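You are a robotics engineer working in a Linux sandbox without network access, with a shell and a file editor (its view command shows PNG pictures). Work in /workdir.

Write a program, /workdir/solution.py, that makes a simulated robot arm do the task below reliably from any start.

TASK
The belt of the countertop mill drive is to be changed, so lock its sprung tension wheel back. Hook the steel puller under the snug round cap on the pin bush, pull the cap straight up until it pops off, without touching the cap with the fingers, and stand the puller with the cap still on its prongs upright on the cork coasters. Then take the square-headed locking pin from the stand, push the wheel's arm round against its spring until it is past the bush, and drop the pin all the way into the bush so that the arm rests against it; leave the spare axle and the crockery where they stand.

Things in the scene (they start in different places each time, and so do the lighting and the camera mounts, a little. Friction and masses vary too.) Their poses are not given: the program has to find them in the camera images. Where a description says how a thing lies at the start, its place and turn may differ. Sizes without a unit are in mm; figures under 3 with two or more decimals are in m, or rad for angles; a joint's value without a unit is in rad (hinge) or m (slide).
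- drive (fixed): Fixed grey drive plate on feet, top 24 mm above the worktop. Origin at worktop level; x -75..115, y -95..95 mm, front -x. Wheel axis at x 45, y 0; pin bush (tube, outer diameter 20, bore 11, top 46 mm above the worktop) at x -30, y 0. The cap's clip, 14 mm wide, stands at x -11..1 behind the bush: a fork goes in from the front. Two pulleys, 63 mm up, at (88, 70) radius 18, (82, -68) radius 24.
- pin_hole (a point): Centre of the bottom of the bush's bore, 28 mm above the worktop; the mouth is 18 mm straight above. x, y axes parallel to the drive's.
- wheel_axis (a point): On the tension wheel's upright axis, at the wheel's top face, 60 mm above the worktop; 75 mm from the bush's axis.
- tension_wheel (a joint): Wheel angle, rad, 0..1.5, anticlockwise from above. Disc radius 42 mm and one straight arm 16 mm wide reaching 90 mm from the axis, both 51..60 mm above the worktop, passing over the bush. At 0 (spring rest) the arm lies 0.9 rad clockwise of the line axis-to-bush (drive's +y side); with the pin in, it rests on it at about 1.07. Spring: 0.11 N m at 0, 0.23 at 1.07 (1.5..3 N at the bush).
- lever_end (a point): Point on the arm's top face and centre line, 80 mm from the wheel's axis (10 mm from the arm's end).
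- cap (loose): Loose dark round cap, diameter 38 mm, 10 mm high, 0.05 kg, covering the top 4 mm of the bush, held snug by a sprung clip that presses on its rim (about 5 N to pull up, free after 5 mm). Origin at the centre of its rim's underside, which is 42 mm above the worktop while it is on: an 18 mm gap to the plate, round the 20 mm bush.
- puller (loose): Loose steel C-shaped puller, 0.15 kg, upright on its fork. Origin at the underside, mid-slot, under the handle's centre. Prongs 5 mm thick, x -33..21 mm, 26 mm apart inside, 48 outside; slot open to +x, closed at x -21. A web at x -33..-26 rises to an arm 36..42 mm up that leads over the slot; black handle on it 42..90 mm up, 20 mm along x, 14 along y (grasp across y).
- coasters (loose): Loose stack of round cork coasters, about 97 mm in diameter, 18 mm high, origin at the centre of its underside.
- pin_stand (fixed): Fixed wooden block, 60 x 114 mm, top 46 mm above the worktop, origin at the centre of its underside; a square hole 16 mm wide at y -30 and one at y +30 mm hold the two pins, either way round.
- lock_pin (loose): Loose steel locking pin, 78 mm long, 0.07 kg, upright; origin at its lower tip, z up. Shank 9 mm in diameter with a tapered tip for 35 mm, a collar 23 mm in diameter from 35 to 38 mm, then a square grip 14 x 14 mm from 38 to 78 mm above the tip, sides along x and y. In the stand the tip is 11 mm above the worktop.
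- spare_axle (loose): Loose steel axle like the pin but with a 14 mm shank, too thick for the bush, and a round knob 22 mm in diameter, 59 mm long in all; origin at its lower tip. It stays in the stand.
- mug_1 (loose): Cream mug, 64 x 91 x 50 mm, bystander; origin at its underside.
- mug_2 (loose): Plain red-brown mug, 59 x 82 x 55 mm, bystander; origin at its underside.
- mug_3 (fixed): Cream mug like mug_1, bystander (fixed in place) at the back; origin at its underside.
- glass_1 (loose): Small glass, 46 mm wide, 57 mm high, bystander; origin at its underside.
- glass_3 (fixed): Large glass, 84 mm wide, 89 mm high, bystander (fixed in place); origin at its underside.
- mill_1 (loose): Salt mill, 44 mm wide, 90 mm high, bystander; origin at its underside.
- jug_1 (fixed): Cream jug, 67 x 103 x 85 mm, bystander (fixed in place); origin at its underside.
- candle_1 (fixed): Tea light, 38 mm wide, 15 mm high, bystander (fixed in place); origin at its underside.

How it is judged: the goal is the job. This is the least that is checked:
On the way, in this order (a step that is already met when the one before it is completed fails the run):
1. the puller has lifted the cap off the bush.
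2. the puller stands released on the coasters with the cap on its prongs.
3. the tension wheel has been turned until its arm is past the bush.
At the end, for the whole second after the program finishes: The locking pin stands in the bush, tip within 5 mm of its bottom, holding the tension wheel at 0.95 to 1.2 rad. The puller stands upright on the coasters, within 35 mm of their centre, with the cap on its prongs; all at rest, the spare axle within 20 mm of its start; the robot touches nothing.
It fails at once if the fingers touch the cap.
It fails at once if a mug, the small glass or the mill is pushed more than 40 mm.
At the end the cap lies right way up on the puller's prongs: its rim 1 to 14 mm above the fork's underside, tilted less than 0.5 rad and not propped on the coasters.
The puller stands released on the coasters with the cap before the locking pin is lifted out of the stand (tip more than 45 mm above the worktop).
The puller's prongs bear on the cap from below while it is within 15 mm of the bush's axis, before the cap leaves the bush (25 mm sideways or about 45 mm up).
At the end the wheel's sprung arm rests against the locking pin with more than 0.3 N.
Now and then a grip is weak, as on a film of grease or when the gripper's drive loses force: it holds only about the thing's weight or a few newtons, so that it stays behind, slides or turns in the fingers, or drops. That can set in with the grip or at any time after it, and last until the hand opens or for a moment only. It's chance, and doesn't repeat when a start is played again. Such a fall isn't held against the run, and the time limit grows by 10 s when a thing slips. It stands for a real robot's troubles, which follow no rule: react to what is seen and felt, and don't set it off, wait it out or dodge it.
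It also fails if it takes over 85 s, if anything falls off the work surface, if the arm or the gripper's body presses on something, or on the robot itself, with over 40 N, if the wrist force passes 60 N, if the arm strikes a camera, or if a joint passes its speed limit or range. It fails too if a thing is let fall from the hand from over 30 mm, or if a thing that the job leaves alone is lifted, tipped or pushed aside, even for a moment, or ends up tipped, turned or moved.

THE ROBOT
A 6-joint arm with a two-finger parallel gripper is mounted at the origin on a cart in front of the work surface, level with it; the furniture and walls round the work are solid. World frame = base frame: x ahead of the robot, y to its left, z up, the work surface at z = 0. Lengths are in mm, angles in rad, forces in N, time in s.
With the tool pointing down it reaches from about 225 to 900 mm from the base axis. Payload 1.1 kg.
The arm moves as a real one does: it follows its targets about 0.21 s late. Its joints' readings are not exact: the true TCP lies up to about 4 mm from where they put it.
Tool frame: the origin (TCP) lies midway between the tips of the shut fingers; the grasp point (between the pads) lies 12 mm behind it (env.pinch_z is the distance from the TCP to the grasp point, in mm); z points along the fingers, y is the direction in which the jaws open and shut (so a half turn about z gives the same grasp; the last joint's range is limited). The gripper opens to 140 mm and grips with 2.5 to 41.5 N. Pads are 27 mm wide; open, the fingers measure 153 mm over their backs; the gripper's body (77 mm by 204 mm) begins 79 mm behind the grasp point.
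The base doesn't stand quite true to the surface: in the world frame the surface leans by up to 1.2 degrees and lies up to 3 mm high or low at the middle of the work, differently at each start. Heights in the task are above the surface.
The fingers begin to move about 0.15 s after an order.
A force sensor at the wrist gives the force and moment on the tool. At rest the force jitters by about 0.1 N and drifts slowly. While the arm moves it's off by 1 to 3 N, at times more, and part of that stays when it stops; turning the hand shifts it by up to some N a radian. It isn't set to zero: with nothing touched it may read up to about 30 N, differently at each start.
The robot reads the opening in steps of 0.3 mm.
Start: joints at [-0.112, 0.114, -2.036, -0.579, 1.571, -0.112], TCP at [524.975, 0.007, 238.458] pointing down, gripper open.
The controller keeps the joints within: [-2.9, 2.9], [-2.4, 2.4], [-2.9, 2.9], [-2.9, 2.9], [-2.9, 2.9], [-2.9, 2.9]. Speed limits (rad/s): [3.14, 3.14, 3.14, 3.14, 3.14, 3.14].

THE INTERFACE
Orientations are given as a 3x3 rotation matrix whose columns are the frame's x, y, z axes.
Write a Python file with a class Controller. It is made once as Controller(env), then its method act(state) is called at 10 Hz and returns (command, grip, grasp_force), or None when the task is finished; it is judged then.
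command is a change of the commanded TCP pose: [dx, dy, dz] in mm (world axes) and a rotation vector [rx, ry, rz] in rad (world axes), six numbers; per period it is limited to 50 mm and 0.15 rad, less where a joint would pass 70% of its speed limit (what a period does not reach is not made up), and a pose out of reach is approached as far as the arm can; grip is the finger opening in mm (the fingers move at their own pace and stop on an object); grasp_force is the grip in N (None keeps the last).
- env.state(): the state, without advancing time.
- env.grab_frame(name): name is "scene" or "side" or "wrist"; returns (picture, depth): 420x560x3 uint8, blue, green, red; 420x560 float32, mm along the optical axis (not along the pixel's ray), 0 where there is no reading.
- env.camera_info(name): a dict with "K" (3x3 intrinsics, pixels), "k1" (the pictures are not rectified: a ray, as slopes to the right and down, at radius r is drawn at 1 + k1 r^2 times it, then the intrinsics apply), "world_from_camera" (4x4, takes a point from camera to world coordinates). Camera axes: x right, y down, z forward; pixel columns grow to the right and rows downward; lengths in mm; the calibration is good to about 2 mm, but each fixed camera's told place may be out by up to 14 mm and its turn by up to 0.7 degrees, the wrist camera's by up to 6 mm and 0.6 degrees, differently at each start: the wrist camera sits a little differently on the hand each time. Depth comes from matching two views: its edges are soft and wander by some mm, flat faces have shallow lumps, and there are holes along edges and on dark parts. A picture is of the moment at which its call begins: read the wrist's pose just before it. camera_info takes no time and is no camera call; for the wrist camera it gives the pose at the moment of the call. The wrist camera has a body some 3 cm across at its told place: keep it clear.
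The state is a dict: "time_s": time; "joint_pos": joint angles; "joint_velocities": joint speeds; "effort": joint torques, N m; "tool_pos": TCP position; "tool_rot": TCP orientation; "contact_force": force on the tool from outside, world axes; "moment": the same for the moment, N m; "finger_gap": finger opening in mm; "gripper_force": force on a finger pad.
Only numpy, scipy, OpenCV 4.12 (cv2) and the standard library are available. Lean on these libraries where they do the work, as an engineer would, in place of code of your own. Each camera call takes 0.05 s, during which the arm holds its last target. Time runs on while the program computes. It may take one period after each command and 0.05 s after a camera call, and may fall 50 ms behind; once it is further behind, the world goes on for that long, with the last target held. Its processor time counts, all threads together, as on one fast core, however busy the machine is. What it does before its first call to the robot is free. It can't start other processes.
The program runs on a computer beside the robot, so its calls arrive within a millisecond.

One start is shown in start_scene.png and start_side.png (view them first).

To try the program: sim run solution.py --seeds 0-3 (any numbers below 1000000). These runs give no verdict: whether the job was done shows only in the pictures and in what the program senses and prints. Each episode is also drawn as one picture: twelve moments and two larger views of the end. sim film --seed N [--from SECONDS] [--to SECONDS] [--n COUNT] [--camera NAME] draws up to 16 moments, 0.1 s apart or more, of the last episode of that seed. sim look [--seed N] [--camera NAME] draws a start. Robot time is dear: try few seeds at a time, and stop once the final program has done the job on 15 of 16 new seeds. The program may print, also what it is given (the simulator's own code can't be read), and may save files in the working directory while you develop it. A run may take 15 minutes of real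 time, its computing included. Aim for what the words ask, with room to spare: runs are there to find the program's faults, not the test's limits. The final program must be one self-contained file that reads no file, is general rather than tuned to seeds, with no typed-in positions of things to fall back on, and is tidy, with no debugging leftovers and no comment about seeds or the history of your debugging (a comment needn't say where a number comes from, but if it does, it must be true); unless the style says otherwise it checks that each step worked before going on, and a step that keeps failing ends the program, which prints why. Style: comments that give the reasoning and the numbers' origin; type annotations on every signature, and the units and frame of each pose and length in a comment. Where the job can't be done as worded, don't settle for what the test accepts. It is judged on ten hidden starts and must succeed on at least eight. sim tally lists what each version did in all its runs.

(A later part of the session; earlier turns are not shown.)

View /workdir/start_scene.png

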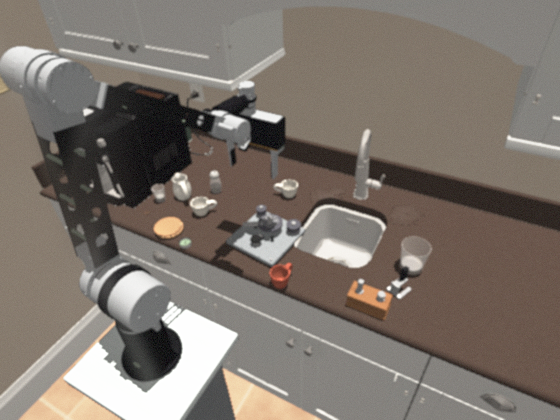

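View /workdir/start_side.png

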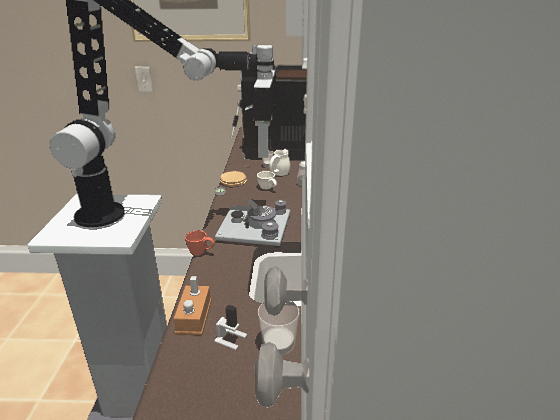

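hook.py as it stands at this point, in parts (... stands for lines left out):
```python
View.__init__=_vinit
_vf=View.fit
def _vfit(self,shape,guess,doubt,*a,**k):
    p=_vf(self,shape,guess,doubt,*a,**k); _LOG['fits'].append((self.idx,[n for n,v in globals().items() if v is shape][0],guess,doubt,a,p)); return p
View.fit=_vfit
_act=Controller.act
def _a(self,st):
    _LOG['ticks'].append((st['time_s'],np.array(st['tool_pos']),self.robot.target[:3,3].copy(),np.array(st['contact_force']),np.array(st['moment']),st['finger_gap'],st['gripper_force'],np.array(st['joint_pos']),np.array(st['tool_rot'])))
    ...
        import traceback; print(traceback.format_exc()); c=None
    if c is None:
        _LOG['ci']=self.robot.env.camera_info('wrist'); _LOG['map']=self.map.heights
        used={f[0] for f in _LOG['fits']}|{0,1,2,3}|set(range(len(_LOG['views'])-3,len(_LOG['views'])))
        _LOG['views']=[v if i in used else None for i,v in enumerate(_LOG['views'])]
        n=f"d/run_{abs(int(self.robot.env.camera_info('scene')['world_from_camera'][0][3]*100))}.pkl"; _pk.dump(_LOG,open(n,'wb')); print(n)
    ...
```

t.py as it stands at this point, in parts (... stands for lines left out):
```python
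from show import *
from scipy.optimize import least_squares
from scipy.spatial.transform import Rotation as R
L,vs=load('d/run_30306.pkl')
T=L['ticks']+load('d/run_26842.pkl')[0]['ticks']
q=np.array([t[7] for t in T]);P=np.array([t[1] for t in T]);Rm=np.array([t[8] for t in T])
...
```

```bash
cd /workdir; python3 - <<'E'
s=open('a_perc.py').read()
def rep(a,b):
    global s
    assert s.count(a)==1,a
    s=s.replace(a,b)
rep('''    """A rigid union of parts, with samples of its faces and edges; mm, in its own frame."""

    def __init__(self, *parts: Part, step: float = 2.5) -> None:
        self.parts = parts
''','''    """A rigid union of parts, with samples of its faces and edges; mm, in its own frame.

    Below the z `skirt` it may be sunk in something else, so the depth there is not fitted.
    """

    def __init__(self, *parts: Part, step: float = 2.5, skirt: float = -np.inf) -> None:
        self.parts, self.skirt = parts, skirt
''')
rep('''    def top(self''','''    def foot(self, pose: Array) -> Array:
        """The world point under the shape's middle, level with its lowest edge."""
        return np.r_[apply(pose, (self.low + self.high) / 2)[:2], apply(pose, self.edges[:, :3])[:, 2].min()]

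    def top(self''')
rep('''PLATE = box(-75, 115, -95, 95, PLATE_TOP - 8, PLATE_TOP)
DRIVE = Shape(PLATE, disc(WHEEL_X, 0, 42, 51, 60), disc(88, 70, 18, 51, 63),
              disc(82, -68, 24, 51, 63), step=5)
''','''# Seen: the plate's outline lies 2 mm, the wheel's and the pulleys' 1 mm inside the stated sizes.
DRIVE = Shape(box(-73, 113, -93, 93, PLATE_TOP - 8, PLATE_TOP), disc(WHEEL_X, 0, 41, 51, 60),
              disc(88, 70, 17, 51, 63), disc(82, -68, 23, 51, 63), step=5)
''')
rep("PIN_LENGTH), step=1.5)","PIN_LENGTH), step=1.5, skirt=36.5)")
rep('''STAND = Shape(box(-30, 30, -57, 57, 0, STAND_TOP), step=5)
FULL_STAND = Shape(*STAND.parts, box(-7, 7, -37, -23, 46, 89), disc(0, 30, 11, 46, 70), step=5)''',
'''STAND = Shape(box(-30, 30, -57, 57, 0, STAND_TOP), box(-7, 7, -37, -23, STAND_TOP, 89),
              disc(0, 30, 11, STAND_TOP, 70), step=5)  # with the pin's grip and the axle's knob''')
rep('''        hand = (z < -80) | ((z < 3) & (np.abs(x) < PAD_FRONT + 3) & (np.abs(y) > self.gap / 2 - 1))
''','''        self.hand = (z < -80) | ((z < 3) & (np.abs(x) < PAD_FRONT + 3) & (np.abs(y) > 0.44 * self.gap))
        self.hand &= self.depth > 0
''')
rep("& ~hand &","& ~self.hand &")
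rep('''    def _worktop(''','''    def scene(self) -> Array:
        """World points well clear of the hand's blurred outline, as x, y and height."""
        fringe = cv2.dilate(self.hand.astype(np.uint8), np.ones((11, 11), np.uint8)) > 0
        points = self.cloud[self.valid & ~fringe]
        return np.c_[points[:, :2], self.heights(points)]

    def _worktop(''')
rep(", floor: float = 2.5) -> Array:",") -> Array:")
rep('''        what is known. Points below the height `floor` belong to what the thing stands on.
''','''        what is known.
''')
rep('''        points = points[(np.linalg.norm(points - centre, axis=1) < radius) & (self.heights(points) > floor)]
        points = thin(points, 5000).astype(float)
''','''        points = thin(points[np.linalg.norm(points - centre, axis=1) < radius], 6000).astype(float)
        floor = self.heights(apply(guess, shape.edges[:, :3])).min() + 2.5  # below: what it rests on
        points = points[(self.heights(points) > floor) & (apply(inv(guess), points)[:, 2] > shape.skirt)]
''')
rep('''        return posed(change)

''','''        return posed(change)

    def locate(self, shape: Shape, guesses: Sequence[Array], doubt: Vector) -> Array | None:
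        """Fit the three likeliest guesses and return the best pose, or None if none is borne out."""
        ranked = sorted(guesses, key=lambda guess: -self.match(shape, guess))
        poses = [self.fit(shape, guess, doubt) for guess in ranked[:3]]
        scores = [self.match(shape, pose) for pose in poses]
        return poses[np.argmax(scores)] if max(scores) > SURE else None

''')
rep('''class Camera:''','''SURE = 0.55  # View.match above which a thing is there: right fits score 0.75 to 0.95


class Camera:''')
rep('''        cells = ((view.points[:, :2] - self.CORNER) / self.CELL).astype(int)
        inside = ((cells >= 0) & (cells < self.SIZE)).all(1)
        heights = view.heights(view.points[inside]).astype(np.float32)
        np.maximum.at(self.heights, tuple(cells[inside].T), heights)
''','''        points = view.scene()
        cells = ((points[:, :2] - self.CORNER) / self.CELL).astype(int)
        inside = ((cells >= 0) & (cells < self.SIZE)).all(1)
        np.maximum.at(self.heights, tuple(cells[inside].T), points[inside, 2].astype(np.float32))
''')
rep('''# Its body (77 by 204, from 79 behind the grasp point), the camera, and an allowance for the wrist.
HAND = Shape(box(-38.5, 38.5, -102, 102, -170, -90), disc(68, 4, 20, -195, -155),
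             disc(0, 0, 60, -330, -170), step=20)
''','''READY_GAP = 40.0  # finger opening round a grip of 14: 13 mm to spare on either side
FINGERS = Shape(box(-PAD_FRONT, PAD_FRONT, -READY_GAP / 2 - 8, READY_GAP / 2 + 8, -90, 0), step=20)
# The body (77 by 204, from 79 behind the grasp point), the camera, and an allowance for the wrist.
HAND = Shape(box(-38.5, 38.5, -102, 102, -170, -90), disc(68, 4, 20, -195, -155),
             disc(0, 0, 55, -300, -170), step=20)
''')
rep("from scipy.spatial import KDTree\n","")
rep('''def wrap(''','''def rotvec_of(pose: Array) -> Array:
    """The pose's rotation vector (rad) in its parent's frame."""
    return Rotation.from_matrix(pose[:3, :3]).as_rotvec()


def lifted(pose: Array, rise: float) -> Array:
    """The pose moved by `rise` (mm) along its parent's z."""
    return frame(z=rise) @ pose


def apart(first: Array, second: Array) -> float:
    """The distance (mm) between two poses' origins, seen from above."""
    return float(np.linalg.norm(first[:2, 3] - second[:2, 3]))


def wrap(''')
open('a_perc.py','w').write(s)
E
cat > b_task.py <<'E'

    def paint(self, xy: Vector, radius: float, height: float) -> None:
        """Set a round patch, when a thing has left it or come to stand on it."""
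        row, column = ((np.asarray(xy) - self.CORNER) / self.CELL).astype(int).tolist()
        cv2.circle(self.heights, (column, row), round(radius / self.CELL), float(height), -1)

    def highest(self, radius: float) -> Array:
        """The grid of the greatest height within the radius (mm) of each cell."""
        return cv2.dilate(np.maximum(self.heights, 0), self.brush(radius))

    def to_void(self) -> Array:
        """The grid of distances (mm) to the sink, the worktop's edge or a large unseen area."""
        solid = cv2.morphologyEx((self.heights > -10).astype(np.uint8), cv2.MORPH_CLOSE, self.brush(25))
        return cv2.distanceTransform(solid, cv2.DIST_L2, 3) * self.CELL

    def cramped(self, xy: Array) -> Array:
        """Whether at world points (..., 2) the hand, whose corners reach 109 mm, may not turn freely."""
        to_wall = cv2.distanceTransform((self.heights < FURNITURE).astype(np.uint8), cv2.DIST_L2, 3)
        return self.read(to_wall, xy) * self.CELL < 130

    def free_spots(self, near: Vector, radius: float) -> Array:
        """A few world x, y, nearest first and 40 mm apart, with bare worktop within the radius."""
        free = (self.highest(radius) < 8) & (self.to_void() > radius + 5)
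        places, spots = self.place(np.argwhere(free)), []
        while len(places) and len(spots) < 8:
            spots.append(places[np.argmin(np.linalg.norm(places - near, axis=1))])
            places = places[np.linalg.norm(places - spots[-1], axis=1) > 40]
        return np.array(spots)

    def room(self, tools: Sequence[Array]) -> Array:
        """For each tool pose, the gap (mm) round the hand's body, counted up to 30; negative if the
        body or the open fingers would strike something or the arm cannot take the pose."""
        cells = np.argwhere(self.heights[::2, ::2] > 10) * 2
        points = np.c_[self.place(cells), self.heights[tuple(cells.T)]]
        # Only the foot of the furniture is in view, so it is taken to go on upwards.
        walls = points[points[:, 2] > FURNITURE, :2]
        points = np.vstack([points, *(np.c_[walls, np.full(len(walls), z)] for z in range(120, 400, 40))])
        rooms = np.full(len(tools), -100.0)
        for index, tool in enumerate(tools):
            if reachable(tool):
                near = points[np.linalg.norm(points[:, :2] - tool[:2, 3], axis=1) < 320]
                near = apply(inv(tool), near + (0, 0, self.standing(tool[:2, 3], 0)[2, 3]))
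                rooms[index] = HAND.distance(near).min(initial=30)
                rooms[index] -= 40 * (FINGERS.distance(near).min(initial=0) < -3)  # the map's error
        return rooms

    def route(self, start: Array, goal: Array, radius: float, gap: float) -> Array:
        """World points for the foot of a carried thing of the radius, `gap` mm over what is below.

        A grip can fail at any time, so of a fan of curves this takes the one that stays lowest
        and best over solid worktop: the thing then has a short fall and can be picked up again.
        """
        u = np.linspace(0, 1, 50)[:, None]
        chord = goal[:2] - start[:2]
        bows = grid(*[np.linspace(-0.6, 0.6, 13)] * 2)
        aside = np.hstack([3 * u * (1 - u) ** 2, 3 * u ** 2 * (1 - u)]) @ bows.T  # cubic Bezier
        paths = start[:2] + u * chord + aside.T[..., None] * (-chord[1], chord[0])
        below, edge = self.read(self.highest(radius), paths), self.read(self.to_void(), paths)
        steps = np.linalg.norm(np.diff(paths, axis=1, prepend=paths[:, :1]), axis=2)
        risk = below / 25 + 8 * np.clip(1 - edge / 60, 0, 1) + 50 * self.cramped(paths)
        best = np.argmin((steps * (1 + risk)).sum(1))
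        need = below[best] + gap + [self.standing(xy, 0)[2, 3] for xy in paths[best]]
        need[[0, -1]] = np.maximum(need[[0, -1]], (start[2], goal[2]))
        run = np.cumsum(steps[best])
        z = (need - 0.8 * np.abs(run[:, None] - run)).max(1)  # ramps of about 40 degrees
        return np.vstack([np.c_[paths[best], z], goal])

    def newcomers(self, view: View, near: Vector) -> list[Array]:
        """Heaps of points (x, y, height) that the view shows and the map lacks, nearest first."""
        points = view.scene()
        points = points[(points[:, 2] > self.read(self.highest(6), points[:, :2]) + 3.5)
                        & (np.linalg.norm(points[:, :2] - near, axis=1) < 220)]
        marked = np.zeros(self.SIZE, np.uint8)
        cells = np.clip(((points[:, :2] - self.CORNER) / self.CELL).astype(int), 0, np.array(self.SIZE) - 1)
        marked[tuple(cells.T)] = 1
        labels, count = ndimage.label(cv2.dilate(marked, self.brush(4)))
        heaps = [points[labels[tuple(cells.T)] == label] for label in range(1, count + 1)]
        return sorted((heap for heap in heaps if len(heap) > 150),
                      key=lambda heap: np.linalg.norm(heap[:, :2].mean(0) - near))


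# ------------------------------------------------------------------------------------ motion

Command = tuple[Array, float, float]
Steps = Generator[Command, None, Any]  # yields one command per period, may return a result
PERIOD, CAMERA_TIME = 0.1, 0.05
TURN_STEP = 0.125  # rad per period, under the interface's 0.15
GRIP_FORCE = 35.0
# The arm's links (mm), fitted to its joint and tool readings.
SHOULDER_Z, ARM_OFFSET, WRIST_LINK, TOOL_LENGTH = 245.5, 58.7, 153.8, 233.0


class Setback(Exception):
    """A step went wrong in a way that another try may mend."""


class Stuck(Exception):
    """The job cannot be carried on."""


def bearing(xy: Vector) -> float:
    """The first joint's angle (rad) for a wrist at world x, y; a tool pointing down with this yaw
    has the last joint in the middle of its range."""
    return float(np.arctan2(xy[1], xy[0]) - np.arcsin(ARM_OFFSET / max(np.hypot(xy[0], xy[1]), 100)))


def reachable(tool: Array) -> bool:
    """Whether the arm takes a tool pose with its joints in range and its wrist clear of things."""
    wrist = tool[:3, 3] - TOOL_LENGTH * tool[:3, 2]
    outward, sideways = frame(yaw=bearing(wrist))[:3, :2].T
    link = np.cross(tool[:3, 2], sideways)  # the fifth joint's axis, from the fourth joint
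    link /= np.linalg.norm(link) + 1e-9
    joint = wrist - WRIST_LINK * link
    last_joint = np.arctan2(link @ tool[:3, 1], link @ tool[:3, 0])
    stretch = np.hypot(joint @ outward, joint[2] - SHOULDER_Z)  # the two long links make 817
    lean = tilt_of(tool @ DOWN)
    return bool(abs(last_joint) < 2.78 - 0.4 * lean and lean < 1.05 and joint[2] > 150
                and joint @ outward > 130 and stretch < 780)


def to_coordinates(tool: Array) -> Array:
    """A tool pose as world x, y, z, yaw and a tilt vector; blending these never winds the
    last joint through its end stop."""
    middle = bearing(tool[:3, 3] - TOOL_LENGTH * tool[:3, 2])
    yaw = middle + wrap(yaw_of(tool @ DOWN) - middle)
    return np.r_[tool[:3, 3], yaw, rotvec_of(frame(yaw=-yaw) @ tool @ DOWN)[:2]]


def from_coordinates(coordinates: Array) -> Array:
    """The inverse of to_coordinates."""
    return frame(*coordinates[:4]) @ turn((*coordinates[4:], 0)) @ DOWN


class Robot:
    """Smooth moves, the gripper and the wrist camera. All poses here are the tool's, in the world."""

    def __init__(self, env: Any) -> None:
        self.env, self.state = env, env.state()
        self.camera = Camera(env.camera_info("wrist"))
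        self.target = self.tool  # where the tool is meant to be
        self.trim = np.zeros(3)  # mm, world: correction to be sent with the next command
        self.opening = 140.0
        self.watch: Callable[[], None] | None = None  # run after each period; takes one picture

    @property
    def tool(self) -> Array:
        """Where the joints say the tool is."""
        pose = frame(*self.state["tool_pos"])
        pose[:3, :3] = self.state["tool_rot"]
        return pose

    @property
    def force(self) -> Array:
        """The wrist force (N, world axes); it has an offset, so only changes mean anything."""
        return np.array(self.state["contact_force"], float)

    @property
    def gap(self) -> float:
        """The finger opening (mm)."""
        return float(self.state["finger_gap"])

    @property
    def period(self) -> float:
        """The time (s) from one command to the next."""
        return PERIOD + (CAMERA_TIME if self.watch else 0)

    def step(self, target: Array) -> Steps:
        """One period towards a pose close by. The step is cut to the interface's limits here,
        since what the interface cuts off would be lost without notice."""
        shift, rotation = target[:3, 3] - self.target[:3, 3], rotvec_of(target @ inv(self.target))
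        share = 1 / max(1, np.linalg.norm(shift) / 46, np.linalg.norm(rotation) / 0.145)
        self.target = turn(share * rotation, self.target[:3, 3] + share * shift) @ turn(rotvec_of(self.target))
        command, self.trim = np.r_[share * shift + self.trim, share * rotation], np.zeros(3)
        yield command, self.opening, GRIP_FORCE
        if self.watch:
            self.watch()

    def glide(self, poses: Sequence[Array], speed: float, ramp: float = 0.3,
              force_limit: float = np.inf) -> Steps:
        """Move through the poses at `speed` (mm/s); a force change over the limit (N) is a Setback.

        A running mean over `ramp` seconds eases the start and the end and rounds the corners.
        """
        knots = np.array([to_coordinates(pose) for pose in (self.target, *poses)])
        legs = np.diff(knots, axis=0)
        periods = np.maximum(np.linalg.norm(legs[:, :3], axis=1) / (speed * self.period),
                             np.linalg.norm(legs[:, 3:], axis=1) / TURN_STEP)
        times = np.r_[0, np.cumsum(periods + 1e-6)]
        width = max(round(ramp / self.period), 1)
        lagged = np.arange(1, np.ceil(times[-1]) + width)[:, None] - np.arange(width)
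        start = self.force
        for coordinates in np.array([np.interp(lagged, times, knot).mean(1) for knot in knots.T]).T:
            yield from self.step(from_coordinates(coordinates))
            if np.linalg.norm(self.force - start) > force_limit:
                raise Setback(f"something pushed back with more than {force_limit:.0f} N")

    def settle(self, free: bool = True) -> Steps:
        """Wait for the lagging arm to stop; if it is `free` of contact, trim off its droop."""
        for _ in range(8):
            before = self.tool
            yield from self.step(self.target)
            moved = apply(self.tool, np.eye(3) * 100) - apply(before, np.eye(3) * 100)
            if np.abs(moved).max() < 4 * self.period:
                break
        if free:
            self.trim = np.clip(self.target[:3, 3] - self.tool[:3, 3], -1, 1) / 2

    def halt(self) -> Steps:
        """Stop where the tool is now, not at the target, which runs ahead of it."""
        here = self.tool
        for _ in range(2):
            yield from self.step(here)
        yield from self.settle(free=False)

    def grip(self, opening: float) -> Steps:
        """Order a finger opening (mm) and wait until the fingers have stopped."""
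        self.opening = opening
        for tick in range(25):
            before = self.gap
            yield from self.step(self.target)
            if tick >= 3 and abs(self.gap - before) < 0.2:
                break

    def view(self) -> View:
        """A wrist picture, with the pose read just before it."""
        self.state = self.env.state()
        told_pose = np.array(self.env.camera_info("wrist")["world_from_camera"], float)
        picture, depth = self.env.grab_frame("wrist")
        return View(self.camera, dict(tool=self.tool, gap=self.gap, told_pose=told_pose,
                                      picture=picture, depth=depth))

    def look(self, free: bool = True) -> Steps:
        """Come to rest and return a view."""
        yield from self.settle(free)
        return self.view()


# ---------------------------------------------------------------------------------- handling

FAST, CARRY, NEAR = 420.0, 170.0, 110.0  # mm/s: empty hand, with a load, close to things
TRAVEL_HEIGHT = 135.0  # of the TCP: over the parked puller (108), the tallest loose thing
LOOK_RISE = 75.0  # mm over a grasp: the fingertips clear the thing's top by 35 mm or more
LEAN = 0.87  # rad: half the turn that stands a fallen thing up; the hand leans so before and after
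# Doubts (see View.fit).
STANDING = (6, 6, 1.5, 0, 0, 0.2)
LOOSE = (5, 5, 5, 0.12, 0.12, 0.2)
ROUND = (4, 4, 1.5, 0, 0, 0)


@dataclass
class Thing:
    """Something the robot picks up."""
    name: str
    shape: Shape
    grasp_z: float  # mm, own frame: the fingertips in the working grasp, from above
    side_z: float  # mm, own frame: where it is gripped when it lies on its side
    quarters: tuple[int, ...]  # quarter turns of the working grasp that are as good as it
    rests: tuple[Array, ...]  # the ways it can lie, as rotations in a level frame
    pose: Array  # last known, world

    @property
    def upright(self) -> bool:
        """Whether it stands, as opposed to having fallen over."""
        return tilt_of(self.pose) < 0.5

    def grasps(self, pose: Array, quarters: Sequence[int] = ()) -> list[Array]:
        """Tool poses (world) that grip it from above when it stands at `pose`."""
        return [pose @ frame(0, 0, self.grasp_z, k * np.pi / 2) @ DOWN for k in quarters or self.quarters]

    def side_grasps(self, pose: Array, lean: float) -> list[Array]:
        """Tool poses (world) that grip it when it lies at `pose`, the hand leaning over its top end."""
        centre = apply(pose, np.array([0, 0, self.side_z]))
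        # Go 8 mm past its axis, unless the pads' low corners would come within 3 mm of the floor.
        spare = centre[2] - self.shape.foot(pose)[2] - 3 - PAD_FRONT * np.sin(lean)
        tool = (frame(*centre, np.arctan2(-pose[1, 2], -pose[0, 2])) @ turn((0, -lean, 0)) @ DOWN
                @ frame(z=min(8, spare / np.cos(lean))))
        return [tool, tool @ frame(yaw=np.pi)]


class Handler:
    """Finds, picks up, carries and puts down things, and watches the grip all the while."""

    def __init__(self, robot: Robot, height_map: HeightMap) -> None:
        self.robot, self.map = robot, height_map
        self.load: Thing | None = None
        self.held = np.eye(4)  # the load's pose in the tool's frame, averaged over the last pictures
        self.sound_hold = np.eye(4)  # the same when the watch began
        self.sound_force = GRIP_FORCE  # the pad force then

    def tool_for(self, pose: Array) -> Array:
        """The tool pose that brings the load to a pose (both world)."""
        return pose @ inv(self.held)

    def roomiest(self, tools: Sequence[Array], yaw: float) -> tuple[int, float]:
        """The index and room (mm) of the best tool pose; between equals, the one nearest the yaw."""
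        rooms = self.map.room(tools)
        turns = np.abs([to_coordinates(tool)[3] - yaw for tool in tools])
        best = int(np.argmax(rooms - 3 * turns))
        return best, float(rooms[best])

    def turning(self, path: Array, goal: Array) -> list[Array]:
        """Tool poses along world points (n, 3) that turn to the goal's attitude where there is room."""
        share = np.cumsum(np.where(self.map.cramped(path[:, :2]), 1e-3, 1.0))
        first, last = to_coordinates(self.robot.target)[3:], to_coordinates(goal)[3:]
        return [from_coordinates(np.r_[point, first + (last - first) * part])
                for point, part in zip(path, share / share[-1])]

    def travel(self, goal: Array) -> Steps:
        """Take the tool to a pose (world) over the top of everything."""
        robot = self.robot
        ends = [np.r_[p[:2, 3], max(p[2, 3], self.map.standing(p[:2, 3], 0, TRAVEL_HEIGHT)[2, 3])]
                for p in (robot.target, goal)]
        if apart(robot.target, goal) < 15 and np.linalg.norm(rotvec_of(goal @ inv(robot.target))) < 0.3:
            yield from robot.glide([goal], NEAR)
        else:
            yield from robot.glide([*self.turning(np.linspace(*ends, 30), goal), goal], FAST, 0.4)

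    def hover(self, thing: Thing, height: float) -> Steps:
        """Point the tool down from a height over the thing, turned for the grasp; returns a view."""
        xy = thing.pose[:2, 3] if thing.upright else thing.shape.foot(thing.pose)[:2]
        yaw = to_coordinates(self.robot.target)[3]
        tools = [self.map.standing(xy, yaw_of(thing.pose) + k * np.pi / 2, height) @ DOWN for k in range(4)]
        wanted = [tools[k] for k in thing.quarters] if thing.upright else tools
        best, room = self.roomiest(wanted, yaw)
        yield from self.travel(wanted[best] if room > 0 else tools[self.roomiest(tools, yaw)[0]])
        return (yield from self.robot.look())

    def inspect(self, thing: Thing) -> Steps:
        """Measure where the thing is, seeking it if it is not where it was left; returns the view."""
        xy = thing.pose[:2, 3]
        height = thing.pose[2, 3] - self.map.standing(xy, 0)[2, 3]
        pose = None
        if thing.upright:
            view = yield from self.hover(thing, height + thing.grasp_z + LOOK_RISE)
            guess = view.standing(xy, yaw_of(thing.pose), height)
            # It may have sunk when it was let go, and the pin leans in a hole.
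            pose = view.locate(thing.shape, [lifted(guess, -drop) for drop in (0, 6, 12)],
                               (6, 6, 4, 0.06, 0.06, 0.2))
        if pose is None:
            self.robot.opening = 100.0  # takes the fingers out of the middle of the picture
            view = yield from self.hover(thing, 185)
            pose = self.seek(thing, view)
        self.robot.opening = READY_GAP
        thing.pose = pose
        return view

    def seek(self, thing: Thing, view: View) -> Array:
        """The pose of a thing that has fallen: try every way it can lie on whatever is new."""
        shape, found = thing.shape, []
        for heap in self.map.newcomers(view, thing.pose[:2, 3])[:3]:
            floor = float(np.median(self.map.read(self.map.highest(2), heap[:, :2])))
            points = thin(heap, 200).astype(float)
            points[:, 2] += points[:, :2] @ view.plane[:2] + view.plane[2]
            guesses = []
            for rest in thing.rests:
                visible = shape.faces[shape.faces[:, 3:] @ rest[2, :3] > 0.5, :3]
                rest = frame(*-apply(rest, visible).mean(0)[:2], -shape.foot(rest)[2]) @ rest
                guesses += [view.standing(points[:, :2].mean(0), yaw, floor) @ rest
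                            for yaw in np.arange(0, 2 * np.pi, np.pi / 12)]
            guesses.sort(key=lambda g: np.minimum(np.abs(shape.distance(apply(inv(g), points))), 10).mean())
            for guess in guesses[:5]:
                pose = view.fit(shape, view.fit(shape, guess, (8, 8, 8, 0.25, 0.25, 0.25)), LOOSE)
                explained = np.mean(np.abs(shape.distance(apply(inv(pose), points))) < 2.5)
                found.append((view.match(shape, pose) * explained, pose))
            if max(score for score, _ in found) > SURE:
                break
        score, pose = max(found, key=lambda entry: entry[0], default=(0, None))
        if score < SURE ** 2:
            raise Stuck(f"the {thing.name} is lost")
        return pose

    def pick(self, thing: Thing) -> Steps:
        """Grip the thing where it was last seen: by the working grasp if the hand can take that,
        otherwise by one from which it can be turned round or stood up."""
        robot = self.robot
        if thing.upright:
            choices = [thing.grasps(thing.pose), thing.grasps(thing.pose, (2,))]
        else:
            choices = [thing.side_grasps(thing.pose, LEAN), thing.side_grasps(thing.pose, 0)]
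        for tools in choices:
            best, room = self.roomiest(tools, to_coordinates(robot.target)[3])
            if room > (2 if thing.upright else 8):
                break
        else:
            raise Stuck(f"there is no room for the hand at the {thing.name}")
        tool = tools[best]
        if not thing.upright or np.linalg.norm(rotvec_of(tool @ inv(robot.target))) > 0.4:
            yield from self.travel(lifted(tool, LOOK_RISE))
            yield from robot.settle()
        yield from robot.glide([lifted(tool, 55), lifted(tool, 8)], NEAR, force_limit=12)
        yield from robot.glide([tool], 40, 0.1, force_limit=12)
        yield from robot.settle()
        yield from robot.grip(0)
        self.load, self.held = thing, inv(robot.tool) @ thing.pose
        if not self.find_load(robot.view()):
            raise Setback(f"the fingers missed the {thing.name}")
        self.begin_watch(GRIP_FORCE)

    def hold_doubt(self) -> Array:
        """The load's doubt (see View.fit): the pads leave it free only in their own plane."""
        closing = np.abs(self.held[1, :3])  # the jaws' direction in the load's frame
        return np.r_[4 - 3 * closing, 0.015 + 0.06 * closing]

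    def find_load(self, view: View) -> bool:
        """Measure the load anew, however it has slid or turned; returns whether it is still held."""
        pivot = frame(z=-12)  # the grasp point, tool frame
        guesses = [view.tool @ pivot @ turn((0, angle, 0)) @ inv(pivot) @ lifted(self.held, slide)
                   for slide, angle in product(range(-6, 37, 6), np.arange(-0.9, 1, 0.15))]
        pose = view.locate(self.load.shape, guesses, self.hold_doubt()) if view.gap > 10 else None
        if pose is not None:
            self.load.pose, self.held = pose, inv(view.tool) @ pose
        return pose is not None

    def begin_watch(self, pad_force: float) -> None:
        """From now on, raise a Setback when the grip falls short of the present one."""
        self.sound_hold, self.sound_force = self.held, pad_force
        self.robot.watch = self.watch

    def slipped(self, held: Array) -> bool:
        """Whether a pose in the tool's frame is off the sound one by more than the fit's scatter."""
        change = inv(self.sound_hold) @ held
        return bool(np.linalg.norm(change[:3, 3]) > 3.5 or np.linalg.norm(rotvec_of(change)) > 0.08)

    def weakened(self) -> bool:
        """Whether the pad force has fallen."""
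        return self.robot.state["gripper_force"] < 0.6 * self.sound_force

    def watch(self) -> None:
        """Check the grip by feel and by sight, and refine where the load sits in it."""
        thing = self.load
        if self.weakened() or self.robot.gap < 10:
            raise Setback(f"the grip on the {thing.name} has weakened")
        view = self.robot.view()
        pose = view.fit(thing.shape, view.tool @ self.held, self.hold_doubt())
        if view.match(thing.shape, pose) < SURE or self.slipped(inv(view.tool) @ pose):
            raise Setback(f"the {thing.name} has moved in the fingers")
        change = inv(view.tool @ self.held) @ pose
        self.held = self.held @ turn(0.3 * rotvec_of(change), 0.3 * change[:3, 3])
        thing.pose = view.tool @ self.held

    def take_stock(self) -> Steps:
        """After a Setback: stop and see what is in the hand. Returns whether the grip has given way
        on something still held; an empty hand is opened and raised."""
        robot, weakened = self.robot, self.weakened()
        robot.watch = None
        yield from robot.halt()
        if self.load is None or not self.find_load(robot.view()):
            yield from self.release()
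            return False
        failing = weakened or self.weakened() or self.slipped(self.held)
        self.begin_watch(robot.state["gripper_force"])
        return failing

    def move(self, poses: Sequence[Array], speed: float, force_limit: float) -> Steps:
        """Take the load through poses (world) close to other things."""
        yield from self.robot.glide([self.tool_for(pose) for pose in poses], speed, force_limit=force_limit)

    def carry(self, goal: Array) -> Steps:
        """Take the load to a pose (world) by a low route over the worktop."""
        robot, shape, tool = self.robot, self.load.shape, self.tool_for(goal)
        if abs(tilt_of(goal) - tilt_of(robot.target @ self.held)) > 0.5:
            # Standing a thing up swings it and the hand about, so that is done above everything.
            high = self.map.standing(robot.target[:2, 3], 0, TRAVEL_HEIGHT + 50)[:3, 3]
            yield from robot.glide([frame(*high) @ turn(rotvec_of(pose)) for pose in (robot.target, tool)], CARRY)
        start, end = shape.foot(robot.target @ self.held), shape.foot(goal)
        reach = np.linalg.norm(apply(goal, shape.edges[:, :3])[:, :2] - end[:2], axis=1).max()
        # A leaning hand's body hangs lower than an upright one's.
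        path = self.map.route(start, end, max(reach, 15) + 10, CARRY_GAP + 40 * np.sin(tilt_of(tool @ DOWN)))
        poses = [frame(*point - shape.foot(pose @ self.held)) @ pose
                 for point, pose in zip(path, self.turning(path, tool))]
        if path[0, 2] > start[2] + 8:  # straight up first, so that no corner is cut
            yield from robot.glide([lifted(robot.target, path[0, 2] - start[2])], 70, force_limit=15)
        yield from robot.glide(poses, CARRY, 0.45, force_limit=15)

    def lower(self, goal: Array, force_limit: float, steer_above: float = 0.0) -> Steps:
        """Lower the load slowly onto a pose (world) until it pushes back with the limit (N).

        The arm yields about 1 mm per newton sideways, so down to `steer_above` (mm over the goal) the
        measured place is steered onto the goal's vertical. Returns how far above the goal it stopped.
        """
        robot, start = self.robot, self.robot.force
        aim = (robot.target @ self.held)[:3, 3] - goal[:3, 3]  # world, from the goal
        for tick in range(60):
            off = (robot.tool @ self.held)[:3, 3] - goal[:3, 3]
            if (robot.force - start)[2] > force_limit or aim[2] < -5:
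                break
            steering = off[2] > steer_above
            if steering:
                aim[:2] = np.clip(aim[:2] - 2.2 * robot.period * off[:2], -8, 8)
            if not steering or np.linalg.norm(off[:2]) < 0.6 or tick > 12:
                aim[2] -= (11 if aim[2] > 2 else 6) * robot.period
            yield from robot.step(self.tool_for(frame(*aim) @ goal))
        # Take the pressure off again, which the lag has let grow.
        yield from robot.step(lifted(robot.target, robot.tool[2, 3] - robot.target[2, 3]))
        return float(off[2])

    def release(self) -> Steps:
        """Open the fingers and rise clear."""
        robot = self.robot
        robot.watch, self.load = None, None
        yield from robot.grip(READY_GAP)
        yield from robot.glide([lifted(robot.target, LOOK_RISE)], 200)

    def set_down(self, goal: Array) -> Steps:
        """Put the load down at a pose (world) close below it and let go. Slipping no longer matters."""
        thing, self.robot.watch = self.load, None
        rise = min(3.0, thing.shape.foot(self.robot.target @ self.held)[2] - thing.shape.foot(goal)[2])
        yield from self.move([lifted(goal, max(rise, 1))], 50, 25)
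        yield from self.robot.settle(free=False)
        yield from self.lower(goal, 2.5, steer_above=np.inf)
        thing.pose = goal
        yield from self.release()

    def set_aside(self, stand_up: bool) -> Steps:
        """Put the load on bare worktop close by, turned so that the next grasp is a good one."""
        thing = self.load
        attitude = np.eye(4) if stand_up else turn(rotvec_of(thing.pose))
        attitude = frame(*-thing.shape.foot(attitude)) @ attitude
        here = thing.shape.foot(thing.pose)[:2]
        for xy in self.map.free_spots(here, 48):
            poses = [self.map.standing(xy, yaw) @ attitude for yaw in np.arange(0, 2 * np.pi, np.pi / 12)]
            grasps = [thing.grasps(pose) if stand_up else thing.side_grasps(pose, LEAN) for pose in poses]
            rooms = self.map.room([tool for pair in grasps for tool in pair]).reshape(len(poses), -1)
            poses = [pose for pose, room in zip(poses, rooms.max(1)) if room > 15]
            if poses:
                best, room = self.roomiest([self.tool_for(pose) for pose in poses],
                                           to_coordinates(self.robot.target)[3])
                if room > 10:
                    yield from self.carry(lifted(poses[best], CARRY_GAP))
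                    view = yield from self.robot.look()
                    error = view.standing(xy, 0)[2, 3] - self.map.standing(xy, 0)[2, 3]
                    yield from self.set_down(lifted(poses[best], error))
                    return
        raise Stuck(f"there is no free place to put the {thing.name} down")


# -------------------------------------------------------------------------------------- task

TRIES = 8  # rounds of each half of the job; a clean one takes two, the second to check the result
# The puller's origin in the drive's frame.
FORK_Z = 30.5  # prongs midway in the 18 mm gap between plate and cap
FORK_OUT = -82.0  # prong tips 12 mm short of the cap
FORK_IN = BUSH_X + 2  # cap just behind the handle's axis, 5 mm clear of the web
FORK_UP = 60.0  # prongs 14 mm over the bush
# The pin's tip on its way round the wheel's axis, at the bush's radius.
SWEEP_Z = 50.0  # 4 mm over the bush, with the arm (51..60) on the shank
SWEEP_START = ARM_REST + 0.3  # rad from the bush: 10 mm clear of the resting arm
SWEEP_END = -0.1  # rad: the arm's edge is then 2 mm past the bush's outside


class Controller:
    """Runs the job as one generator of commands.

    Each half of the job is a loop that first looks at how things stand and then does what is still
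    missing, so the same code serves the first try, the check of the result and every recovery.
    """

    def __init__(self, env: Any) -> None:
        self.robot, self.map = Robot(env), HeightMap()
        self.hand = Handler(self.robot, self.map)
        self.drive = self.coasters = self.pin_seat = np.eye(4)  # world; the survey fills these in
        # Fingertips 8 mm over the puller's arm. It can lie on its web, or on the handle's top and a
        # prong's tip or side.
        self.puller = Thing("puller", PULLER, 50, 68, (0,), (
            np.eye(4), turn((0, -np.pi / 2, 0)), turn((0, 1.70, 0)), turn((1.77, 0, 0)), turn((-1.77, 0, 0))),
            np.eye(4))
        # Fingertips 6 mm over the pin's collar. It lies on the collar and the end of its grip.
        self.pin = Thing("pin", PIN, 44, 55, (0, 1, 2, 3), (
            turn((0, 1.68, 0)), turn((0, 1.62, 0)) @ frame(yaw=np.pi / 4)), np.eye(4))
        self.cap_off = False
        self.steps = self.job()

    def act(self, state: dict[str, Any]) -> Command | None:
        """The next command, or None when the job is done or given up."""
        self.robot.state = state
        return next(self.steps, None)

    def report(self, text: str) -> None:
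        """Print a line with the time."""
        print(f"{self.robot.state['time_s']:5.1f} s  {text}")

    def job(self) -> Steps:
        """The whole task."""
        try:
            yield from self.survey()
            yield from self.persist("removing the cap", self.cap_round)
            yield from self.persist("locking the wheel", self.pin_round)
        except Stuck as reason:
            self.report(f"giving up: {reason}")

    def persist(self, name: str, round_: Callable[[bool], Steps]) -> Steps:
        """Repeat a round until it finds its work done; it is told whether the grip is failing."""
        failing = False
        for _ in range(TRIES):
            try:
                if (yield from round_(failing)):
                    return
                failing = False
            except Setback as setback:
                self.report(f"setback: {setback}")
                failing |= yield from self.hand.take_stock()
                failing &= self.hand.load is not None
        raise Stuck(f"{name} failed {TRIES} times")

    def survey(self) -> Steps:
        """Map the worktop from above, middle, left and right, and find the things in the map."""
        robot = self.robot
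        robot.camera.calibrate(robot.view())
        self.map.add(robot.view())
        for y in (220, -330):  # each view takes in 700 mm along the worktop
            yield from robot.glide([frame(410, y, 240) @ DOWN], FAST, 0.4)
            self.map.add((yield from robot.look()))
        poses = []
        for name, shape, mark, radius in (("drive", DRIVE, (WHEEL_X, 0), 40), ("puller", PULLER, (0, 0), 7),
                                          ("coaster stack", COASTERS, (0, 0), 47),
                                          ("pin stand", STAND, PIN_SEAT[:2, 3], 7)):
            pose, misfit = self.map.find(shape, mark, radius)
            if misfit > 0.5:
                raise Stuck(f"the {name} was not found")
            self.report(f"{name} at {pose[:2, 3].round()}, yaw {yaw_of(pose):.2f} (misfit {misfit:.2f})")
            poses.append(pose)
        self.drive, self.puller.pose, self.coasters, stand = poses
        self.pin.pose = self.pin_seat = stand @ PIN_SEAT
        self.drive = self.map.views[0].fit(DRIVE, self.drive, STANDING)
        # The puller is about to be moved, so it is no obstacle; its outline is within 37 mm.
        self.map.paint(PULLER.foot(self.puller.pose)[:2], 43, 0)
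        robot.opening = READY_GAP

    def see_drive(self, view: View) -> None:
        """Measure the drive from where the arm is now, as the joints' errors vary with the place."""
        pose = view.locate(DRIVE, [view.standing(self.drive[:2, 3], yaw_of(self.drive))], (5, 5, 1.5, 0, 0, 0.03))
        if pose is None:
            raise Setback("the drive is not seen where it was")
        self.drive = pose

    # The cap.

    def cap_on_prongs(self, view: View) -> bool:
        """Whether the view shows the cap lying on the puller's prongs."""
        guesses = [self.puller.pose @ frame(x, 0, PRONG_TOP) for x in (-3, 5)]
        cap = view.locate(CAP, guesses, ROUND)
        return cap is not None and abs((inv(self.puller.pose) @ cap)[2, 3] - PRONG_TOP) < 3

    def at_bush(self) -> bool:
        """Whether the puller's fork is round the bush, or straight above that."""
        fork = inv(self.drive) @ self.puller.pose
        return bool(self.puller.upright and -62 < fork[0, 3] < -15 and abs(fork[1, 3]) < 8
                    and abs(yaw_of(fork)) < 0.4)

    def cap_round(self, failing: bool) -> Steps:
        """One round of pulling and parking the cap; returns True on finding that done."""
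        hand, puller = self.hand, self.puller
        if failing:
            yield from self.put_puller_down()
            return False
        if hand.load is None:
            view = yield from hand.inspect(puller)
            if self.cap_off and not self.at_bush():
                if not (puller.upright and self.cap_on_prongs(view)):
                    raise Stuck("the cap has fallen off the prongs, and the fingers may not touch it")
                offset = apart(puller.pose, self.coasters)
                if offset < 20 and abs(view.heights(puller.pose[:3, 3]) - COASTERS_TOP) < 4:
                    self.report(f"the puller stands with the cap {offset:.0f} mm from the coasters' centre")
                    # It is an obstacle from now on, and the pin no longer is.
                    self.map.paint(PULLER.foot(puller.pose)[:2], 38, COASTERS_TOP + HANDLE_TOP)
                    self.map.paint(self.pin.pose[:2, 3], 18, STAND_TOP)
                    return True
            yield from hand.pick(puller)
        if np.linalg.norm(rotvec_of(hand.held @ DOWN)) > 0.6:  # not the working grasp
            self.report("putting the puller down in a better position")
            yield from hand.set_aside(stand_up=abs(hand.held[2, 2]) > 0.4)
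            return False
        if not self.cap_off or self.at_bush():
            yield from self.pull_cap()
        yield from self.park_puller()
        return False

    def put_puller_down(self) -> Steps:
        """Stand the puller at the nearest safe place, so that it can be gripped afresh."""
        hand, pose = self.hand, self.puller.pose
        xy = pose[:2, 3]
        if self.at_bush():
            yield from hand.set_down(self.drive @ frame((inv(self.drive) @ pose)[0, 3], 0, PLATE_TOP))
        elif apart(pose, self.coasters) < 25:
            yield from hand.set_down(self.coasters @ frame(*(inv(self.coasters) @ pose)[:2, 3], COASTERS_TOP,
                                                           yaw_of(inv(self.coasters) @ pose)))
        elif (self.puller.upright and self.map.read(self.map.highest(38), PULLER.foot(pose)[:2]) < 8
              and self.map.read(self.map.to_void(), PULLER.foot(pose)[:2]) > 25):
            yield from hand.set_down(self.robot.view().standing(xy, yaw_of(pose)))
        else:
            yield from hand.set_aside(stand_up=abs(hand.held[2, 2]) > 0.4)

    def pull_cap(self) -> Steps:
        """Slide the fork under the cap from the front and pull straight up."""
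        robot, hand = self.robot, self.hand
        if not self.at_bush():
            yield from hand.carry(self.drive @ frame(FORK_OUT, 0, FORK_UP + 6))
            self.see_drive((yield from robot.look()))
            yield from hand.move([self.drive @ frame(FORK_OUT, 0, FORK_Z)], 70, 8)
        view = yield from robot.look(free=False)
        self.see_drive(view)
        x, _, z = (inv(self.drive) @ self.puller.pose)[:3, 3]
        if z < CAP_SEAT[2, 3] - PRONG_TOP:
            if view.locate(CAP, [lifted(self.drive @ CAP_SEAT, rise) for rise in (0, 4)], ROUND) is None:
                raise Stuck("the cap is neither on the bush nor on the prongs")
            yield from hand.move([self.drive @ frame(x, 0, FORK_Z), self.drive @ frame(FORK_IN, 0, FORK_Z)], 45, 8)
            yield from robot.settle(free=False)
        # Slowly until the clip lets go (prongs at the rim, 5 mm of travel, the arm's give), lest it jump.
        yield from hand.move([self.drive @ frame(FORK_IN, 0, max(z, 46))], 14, 25)
        yield from hand.move([self.drive @ frame(FORK_IN, 0, FORK_UP)], 40, 25)
        if not self.cap_on_prongs((yield from robot.look())):
            yield from hand.move([self.drive @ frame(FORK_OUT, 0, FORK_UP)], 60, 10)
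            self.cap_off = False
            raise Setback("the cap did not come up with the prongs")
        self.report("the cap is off")
        self.cap_off = True
        self.map.paint((self.drive @ CAP_SEAT)[:2, 3], 24, PLATE_TOP)
        self.map.paint((self.drive @ CAP_SEAT)[:2, 3], 12, BUSH_TOP)
        # Back away from the wheel, whose top is level with the fork.
        yield from hand.move([self.drive @ frame(FORK_IN - 18, 0, FORK_UP)], 70, 10)

    def park_puller(self) -> Steps:
        """Stand the puller in the middle of the coasters."""
        hand, xy = self.hand, self.coasters[:2, 3]
        yaw = yaw_of(self.puller.pose)
        seat = frame(4, 0, COASTERS_TOP)  # 4 mm forward brings its outline and weight near the centre
        spots = [self.map.standing(xy, yaw + change) for change in np.linspace(-2, 2, 21)]
        spot = spots[hand.roomiest([hand.tool_for(spot @ seat) for spot in spots], yaw)[0]]
        yield from hand.carry(lifted(spot @ seat, CARRY_GAP))
        view = yield from self.robot.look()
        coasters = view.locate(COASTERS, [view.standing(xy, yaw_of(spot))], (6, 6, 1.5, 0, 0, 0))
        if coasters is None:
            raise Setback("the coasters are not seen where they were")
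        self.coasters = coasters
        yield from hand.set_down(coasters @ seat)

    # The pin.

    def on_sweep(self, angle: float, z: float) -> Array:
        """The place (world pose) at the bush's radius, `angle` rad clockwise of it, z in the drive."""
        radius = WHEEL_X - BUSH_X
        return self.drive @ frame(WHEEL_X - radius * np.cos(angle), radius * np.sin(angle), z)

    def wheel_angle(self, view: View) -> float:
        """The tension wheel's angle (rad) in a view of the drive."""
        angles = np.arange(-0.1, 1.6, 0.02)
        scores = np.array([view.match(ARM, self.drive @ frame(WHEEL_X, 0, 0, np.pi - ARM_REST + angle))
                           for angle in angles])
        return float(angles[scores > 0.9 * scores.max()].mean()) if scores.max() > SURE else np.nan

    def pin_round(self, failing: bool) -> Steps:
        """One round of locking the wheel with the pin; returns True on finding that done."""
        hand, pin = self.hand, self.pin
        behind_arm = False
        if hand.load is None:
            view = yield from hand.inspect(pin)
            if pin.upright and apart(pin.pose, self.on_sweep(0, 0)) < 10:
                self.see_drive(view)
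                angle, rise = self.wheel_angle(view), (inv(self.drive) @ pin.pose)[2, 3] - BORE_BOTTOM
                self.report(f"the pin's tip is {rise:.1f} mm over the bore's bottom, the wheel at {angle:.2f} rad")
                behind_arm = angle > ARM_REST
                if behind_arm and rise < 3.5:
                    self.report("done")
                    return True
            elif pin.upright:
                self.pin_seat = pin.pose
            yield from hand.pick(pin)
        if abs(hand.held[2, 2]) < 0.4:  # across the fingers: it can only be laid down again
            self.report("laying the pin where the hand can lean over it")
            yield from hand.set_aside(stand_up=False)
            return False
        x, y, z = (inv(self.drive) @ pin.pose)[:3, 3]
        angle = np.arctan2(y, WHEEL_X - x)
        sweeping = (pin.upright and abs(np.hypot(y, WHEEL_X - x) - (WHEEL_X - BUSH_X)) < 10
                    and SWEEP_END - 0.1 < angle < SWEEP_START + 0.1 and z < 58 and self.swept)
        if behind_arm or sweeping:  # with the spring on the pin, the way on is the shortest
            yield from self.lock_wheel(angle)
        elif failing:
            yield from self.put_pin_down()
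        else:
            yield from self.lock_wheel(None)
        return False

    def put_pin_down(self) -> Steps:
        """Stand the pin in the nearer of its hole and the bush, so that it can be gripped afresh."""
        hand, pin = self.hand, self.pin
        in_stand = apart(pin.pose, self.pin_seat) < apart(pin.pose, self.on_sweep(0, 0))
        seat, depth = (self.pin_seat, 35) if in_stand else (self.on_sweep(0, BORE_BOTTOM), 18)
        seats = [seat @ frame(yaw=yaw_of(inv(seat) @ pin.pose) + change) for change in np.linspace(-3, 3, 13)]
        seat = seats[hand.roomiest([hand.tool_for(s) for s in seats], to_coordinates(self.robot.target)[3])[0]]
        if apart(pin.pose, seat) > 4:
            yield from hand.carry(lifted(seat, depth + CARRY_GAP))
        if in_stand:  # the hole is 7 mm wider than the shank: no need to steer
            yield from hand.set_down(seat)
        else:
            self.see_drive((yield from self.robot.look()))
            yield from self.insert_pin(yaw_of(inv(self.drive) @ seat))

    def lock_wheel(self, angle: float | None) -> Steps:
        """Push the arm round with the pin's shank, from `angle` if that is under way, and set the pin."""
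        robot, hand = self.robot, self.hand
        # The working grasp turns with the arm, so that the spring pushes the pin against a pad and
        # cannot twist it between the pads. A leaning hand has no room for that.
        follow = float(tilt_of(hand.held @ DOWN) < 0.4)
        if angle is None:
            yaws = np.arange(0, 2 * np.pi, np.pi / 4) - yaw_of(DOWN @ hand.held) * -follow
            rooms = [self.map.room([hand.tool_for(self.on_sweep(at, z) @ frame(yaw=yaw - follow * at))
                                    for yaw in yaws]) for at, z in ((SWEEP_START, SWEEP_Z), (0, BORE_BOTTOM))]
            turns = np.abs([wrap(yaw_of(hand.tool_for(frame(yaw=yaw)) @ DOWN)) for yaw in yaws])
            yaw = yaws[np.argmax(np.minimum(np.min(rooms, 0), 20) - 3 * turns)]
            angle, aim = SWEEP_START, frame(yaw=yaw - follow * SWEEP_START)
            self.swept = False
            yield from hand.carry(self.on_sweep(angle, 76) @ aim)
            self.see_drive((yield from robot.look()))
            self.swept = True
            yield from hand.move([self.on_sweep(angle, SWEEP_Z) @ aim], 60, 8)
        else:
            yaw = yaw_of(inv(self.drive) @ self.pin.pose) + follow * max(angle, 0)
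        if abs(angle) > 0.06:
            yield from hand.move([self.on_sweep(at, SWEEP_Z) @ frame(yaw=yaw - follow * max(at, 0))
                                  for at in np.linspace(angle, SWEEP_END, 20)], 60, 15)
            self.see_drive((yield from robot.look(free=False)))
        yield from self.insert_pin(yaw)

    def insert_pin(self, yaw: float) -> Steps:
        """Lower the pin, turned by `yaw` in the drive's frame, to the bottom of the bore and let go."""
        hand, depth = self.hand, BUSH_TOP - BORE_BOTTOM
        # If the tip lands on the rim, try round about, in steps that its taper can bridge.
        for x, y in ((0, 0), (2, 0), (-2, 0), (0, 2), (0, -2)):
            seat = self.on_sweep(0, BORE_BOTTOM) @ frame(x, y, 0, yaw)
            if (inv(seat) @ self.pin.pose)[2, 3] > depth - 5:
                yield from hand.move([seat @ frame(z=depth + 3)], 30, 25)
                yield from self.robot.settle(free=False)
            left = yield from hand.lower(seat, 8, steer_above=depth - 1)
            if left < 3:
                self.pin.pose, self.swept = seat, False
                yield from hand.release()
                return
            self.report(f"the pin stopped {left:.1f} mm short")
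        raise Setback("the pin does not go into the bush")
E
sed -i 's/        self.cap_off = False\n        self.steps/X/' b_task.py
python3 - <<'E'
s=open('/workdir/b_task.py').read()
s=s.replace("""        self.cap_off = False
        self.steps""","""        self.cap_off = False  # the cap has been seen on the prongs, off the bush
        self.swept = False  # the pin has been lowered behind the wheel's arm
        self.steps""")
s=s.replace("np.arange(0, 2 * np.pi, np.pi / 4) - yaw_of(DOWN @ hand.held) * -follow","np.arange(0, 2 * np.pi, np.pi / 4)")
open('/workdir/b_task.py','w').write(s)
h=open('/workdir/hook.py').read()
h=h.replace("p=_vf(self,shape,guess,doubt,*a,**k); _LOG['fits'].append(","p=_vf(self,shape,guess,doubt,*a,**k); _LOG['watch' if _W[0] else 'fits'].append(").replace("guess,doubt,a,p))","guess,doubt,(self.match(shape,p),_LOG['views'][self.idx][2],inv(self.tool)@p),p))").replace("lines=[])","watch=[]);_W=[0]")
h=h.replace("_act=Controller.act","""_hw=Handler.watch
def _w(self):
    _W[0]=1
    try: _hw(self)
    except Setback:
        if _LOG['watch']: _LOG['fits'].append(_LOG['watch'][-1])
        raise
    finally: _W[0]=0
Handler.watch=_w
_act=Controller.act""").replace("|{0,1,2,3}","|{f[0] for f in _LOG['watch'][::12]}|{0,1,2,3}")
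open('/workdir/hook.py','w').write(h)
E
cat > mk.sh <<'E'
cat a_perc.py b_task.py > solution.py; cat solution.py hook.py > dev.py
E
sh mk.sh; cat > t.py <<'E'
from show import *
L,vs=load('d/run_30306.pkl')
for f in L['fits']:
    if f[1]=='DRIVE':
        v=vs[f[0]];p=v.fit(S.DRIVE,f[2],f[3]);sh,g=(S.CAP,S.CAP_SEAT) if v.t<20 else (S.BUSH,S.frame(-30));c=v.fit(sh,p@g,S.ROUND)
        print(v.t,p[:3,3],round(S.yaw_of(p),3),round(v.match(S.DRIVE,p),2),(S.inv(p)@c)[:3,3])
print([S.reachable(S.frame(450,0,50,y)@S.DOWN) for y in (-3,-2.8,0,2.5,2.8)])
E
python3 t.py; sim run dev.py --seeds 0-1
```

```text
0.0 [493.41 -29.76   0.44] -0.269 0.84 [-29.43   0.38  40.76]
13.125 [491.58 -29.56   0.03] -0.273 0.9 [-29.99  -0.22  40.9 ]
14.175 [491.39 -29.93  -0.41] -0.271 0.91 [-29.89  -0.07  41.03]
35.875 [494.14 -30.85  -0.74] -0.268 0.87 [-30.46  -0.88  -0.99]
38.525 [492.13 -30.92  -0.22] -0.269 0.86 [-29.89  -0.28  -0.07]
[False, True, True, True, False]
seed 0: ran (52.53 s, 0.97 s of it while the program computed)
  peaks (forces smoothed over 0.04 s; joint_speed as a share of its limit): {'wrist_N': 15.23, 'joint_speed': 0.32}
  printed:
      4.0 s  drive at [494. -33.], yaw -0.28 (misfit 0.35)
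      4.0 s  puller at [390. 290.], yaw 0.30 (misfit 0.30)
      4.0 s  coaster stack at [ 415. -382.], yaw 2.00 (misfit 0.17)
      4.0 s  pin stand at [ 490. -505.], yaw 2.50 (misfit 0.26)
     17.8 s  the cap is off
     25.1 s  the puller stands with the cap 6 mm from the coasters' centre
     29.7 s  setback: the grip on the pin has weakened
     51.0 s  the pin's tip is -1.0 mm over the bore's bottom, the wheel at 1.01 rad
     51.0 s  done
    d/run_30306.pkl
seed 1: ran (45.89 s, 0.94 s of it while the program computed)
  peaks (forces smoothed over 0.04 s; joint_speed as a share of its limit): {'wrist_N': 12.98, 'joint_speed': 0.7}
  printed:
      4.0 s  drive at [532. -31.], yaw 0.20 (misfit 0.38)
      4.0 s  puller at [ 515. -439.], yaw 1.90 (misfit 0.23)
      4.0 s  coaster stack at [ 419. -375.], yaw -2.88 (misfit 0.17)
      4.0 s  pin stand at [371. 326.], yaw 3.10 (misfit 0.24)
     18.5 s  the cap is off
     25.6 s  the puller stands with the cap 5 mm from the coasters' centre
     44.4 s  the pin's tip is -0.6 mm over the bore's bottom, the wheel at 1.01 rad
     44.4 s  done
    d/run_26842.pkl
seed 0 drawn, picture: /workdir/pics/film_10_0.png
seed 1 drawn, picture: /workdir/pics/film_10_1.png
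2 run
```

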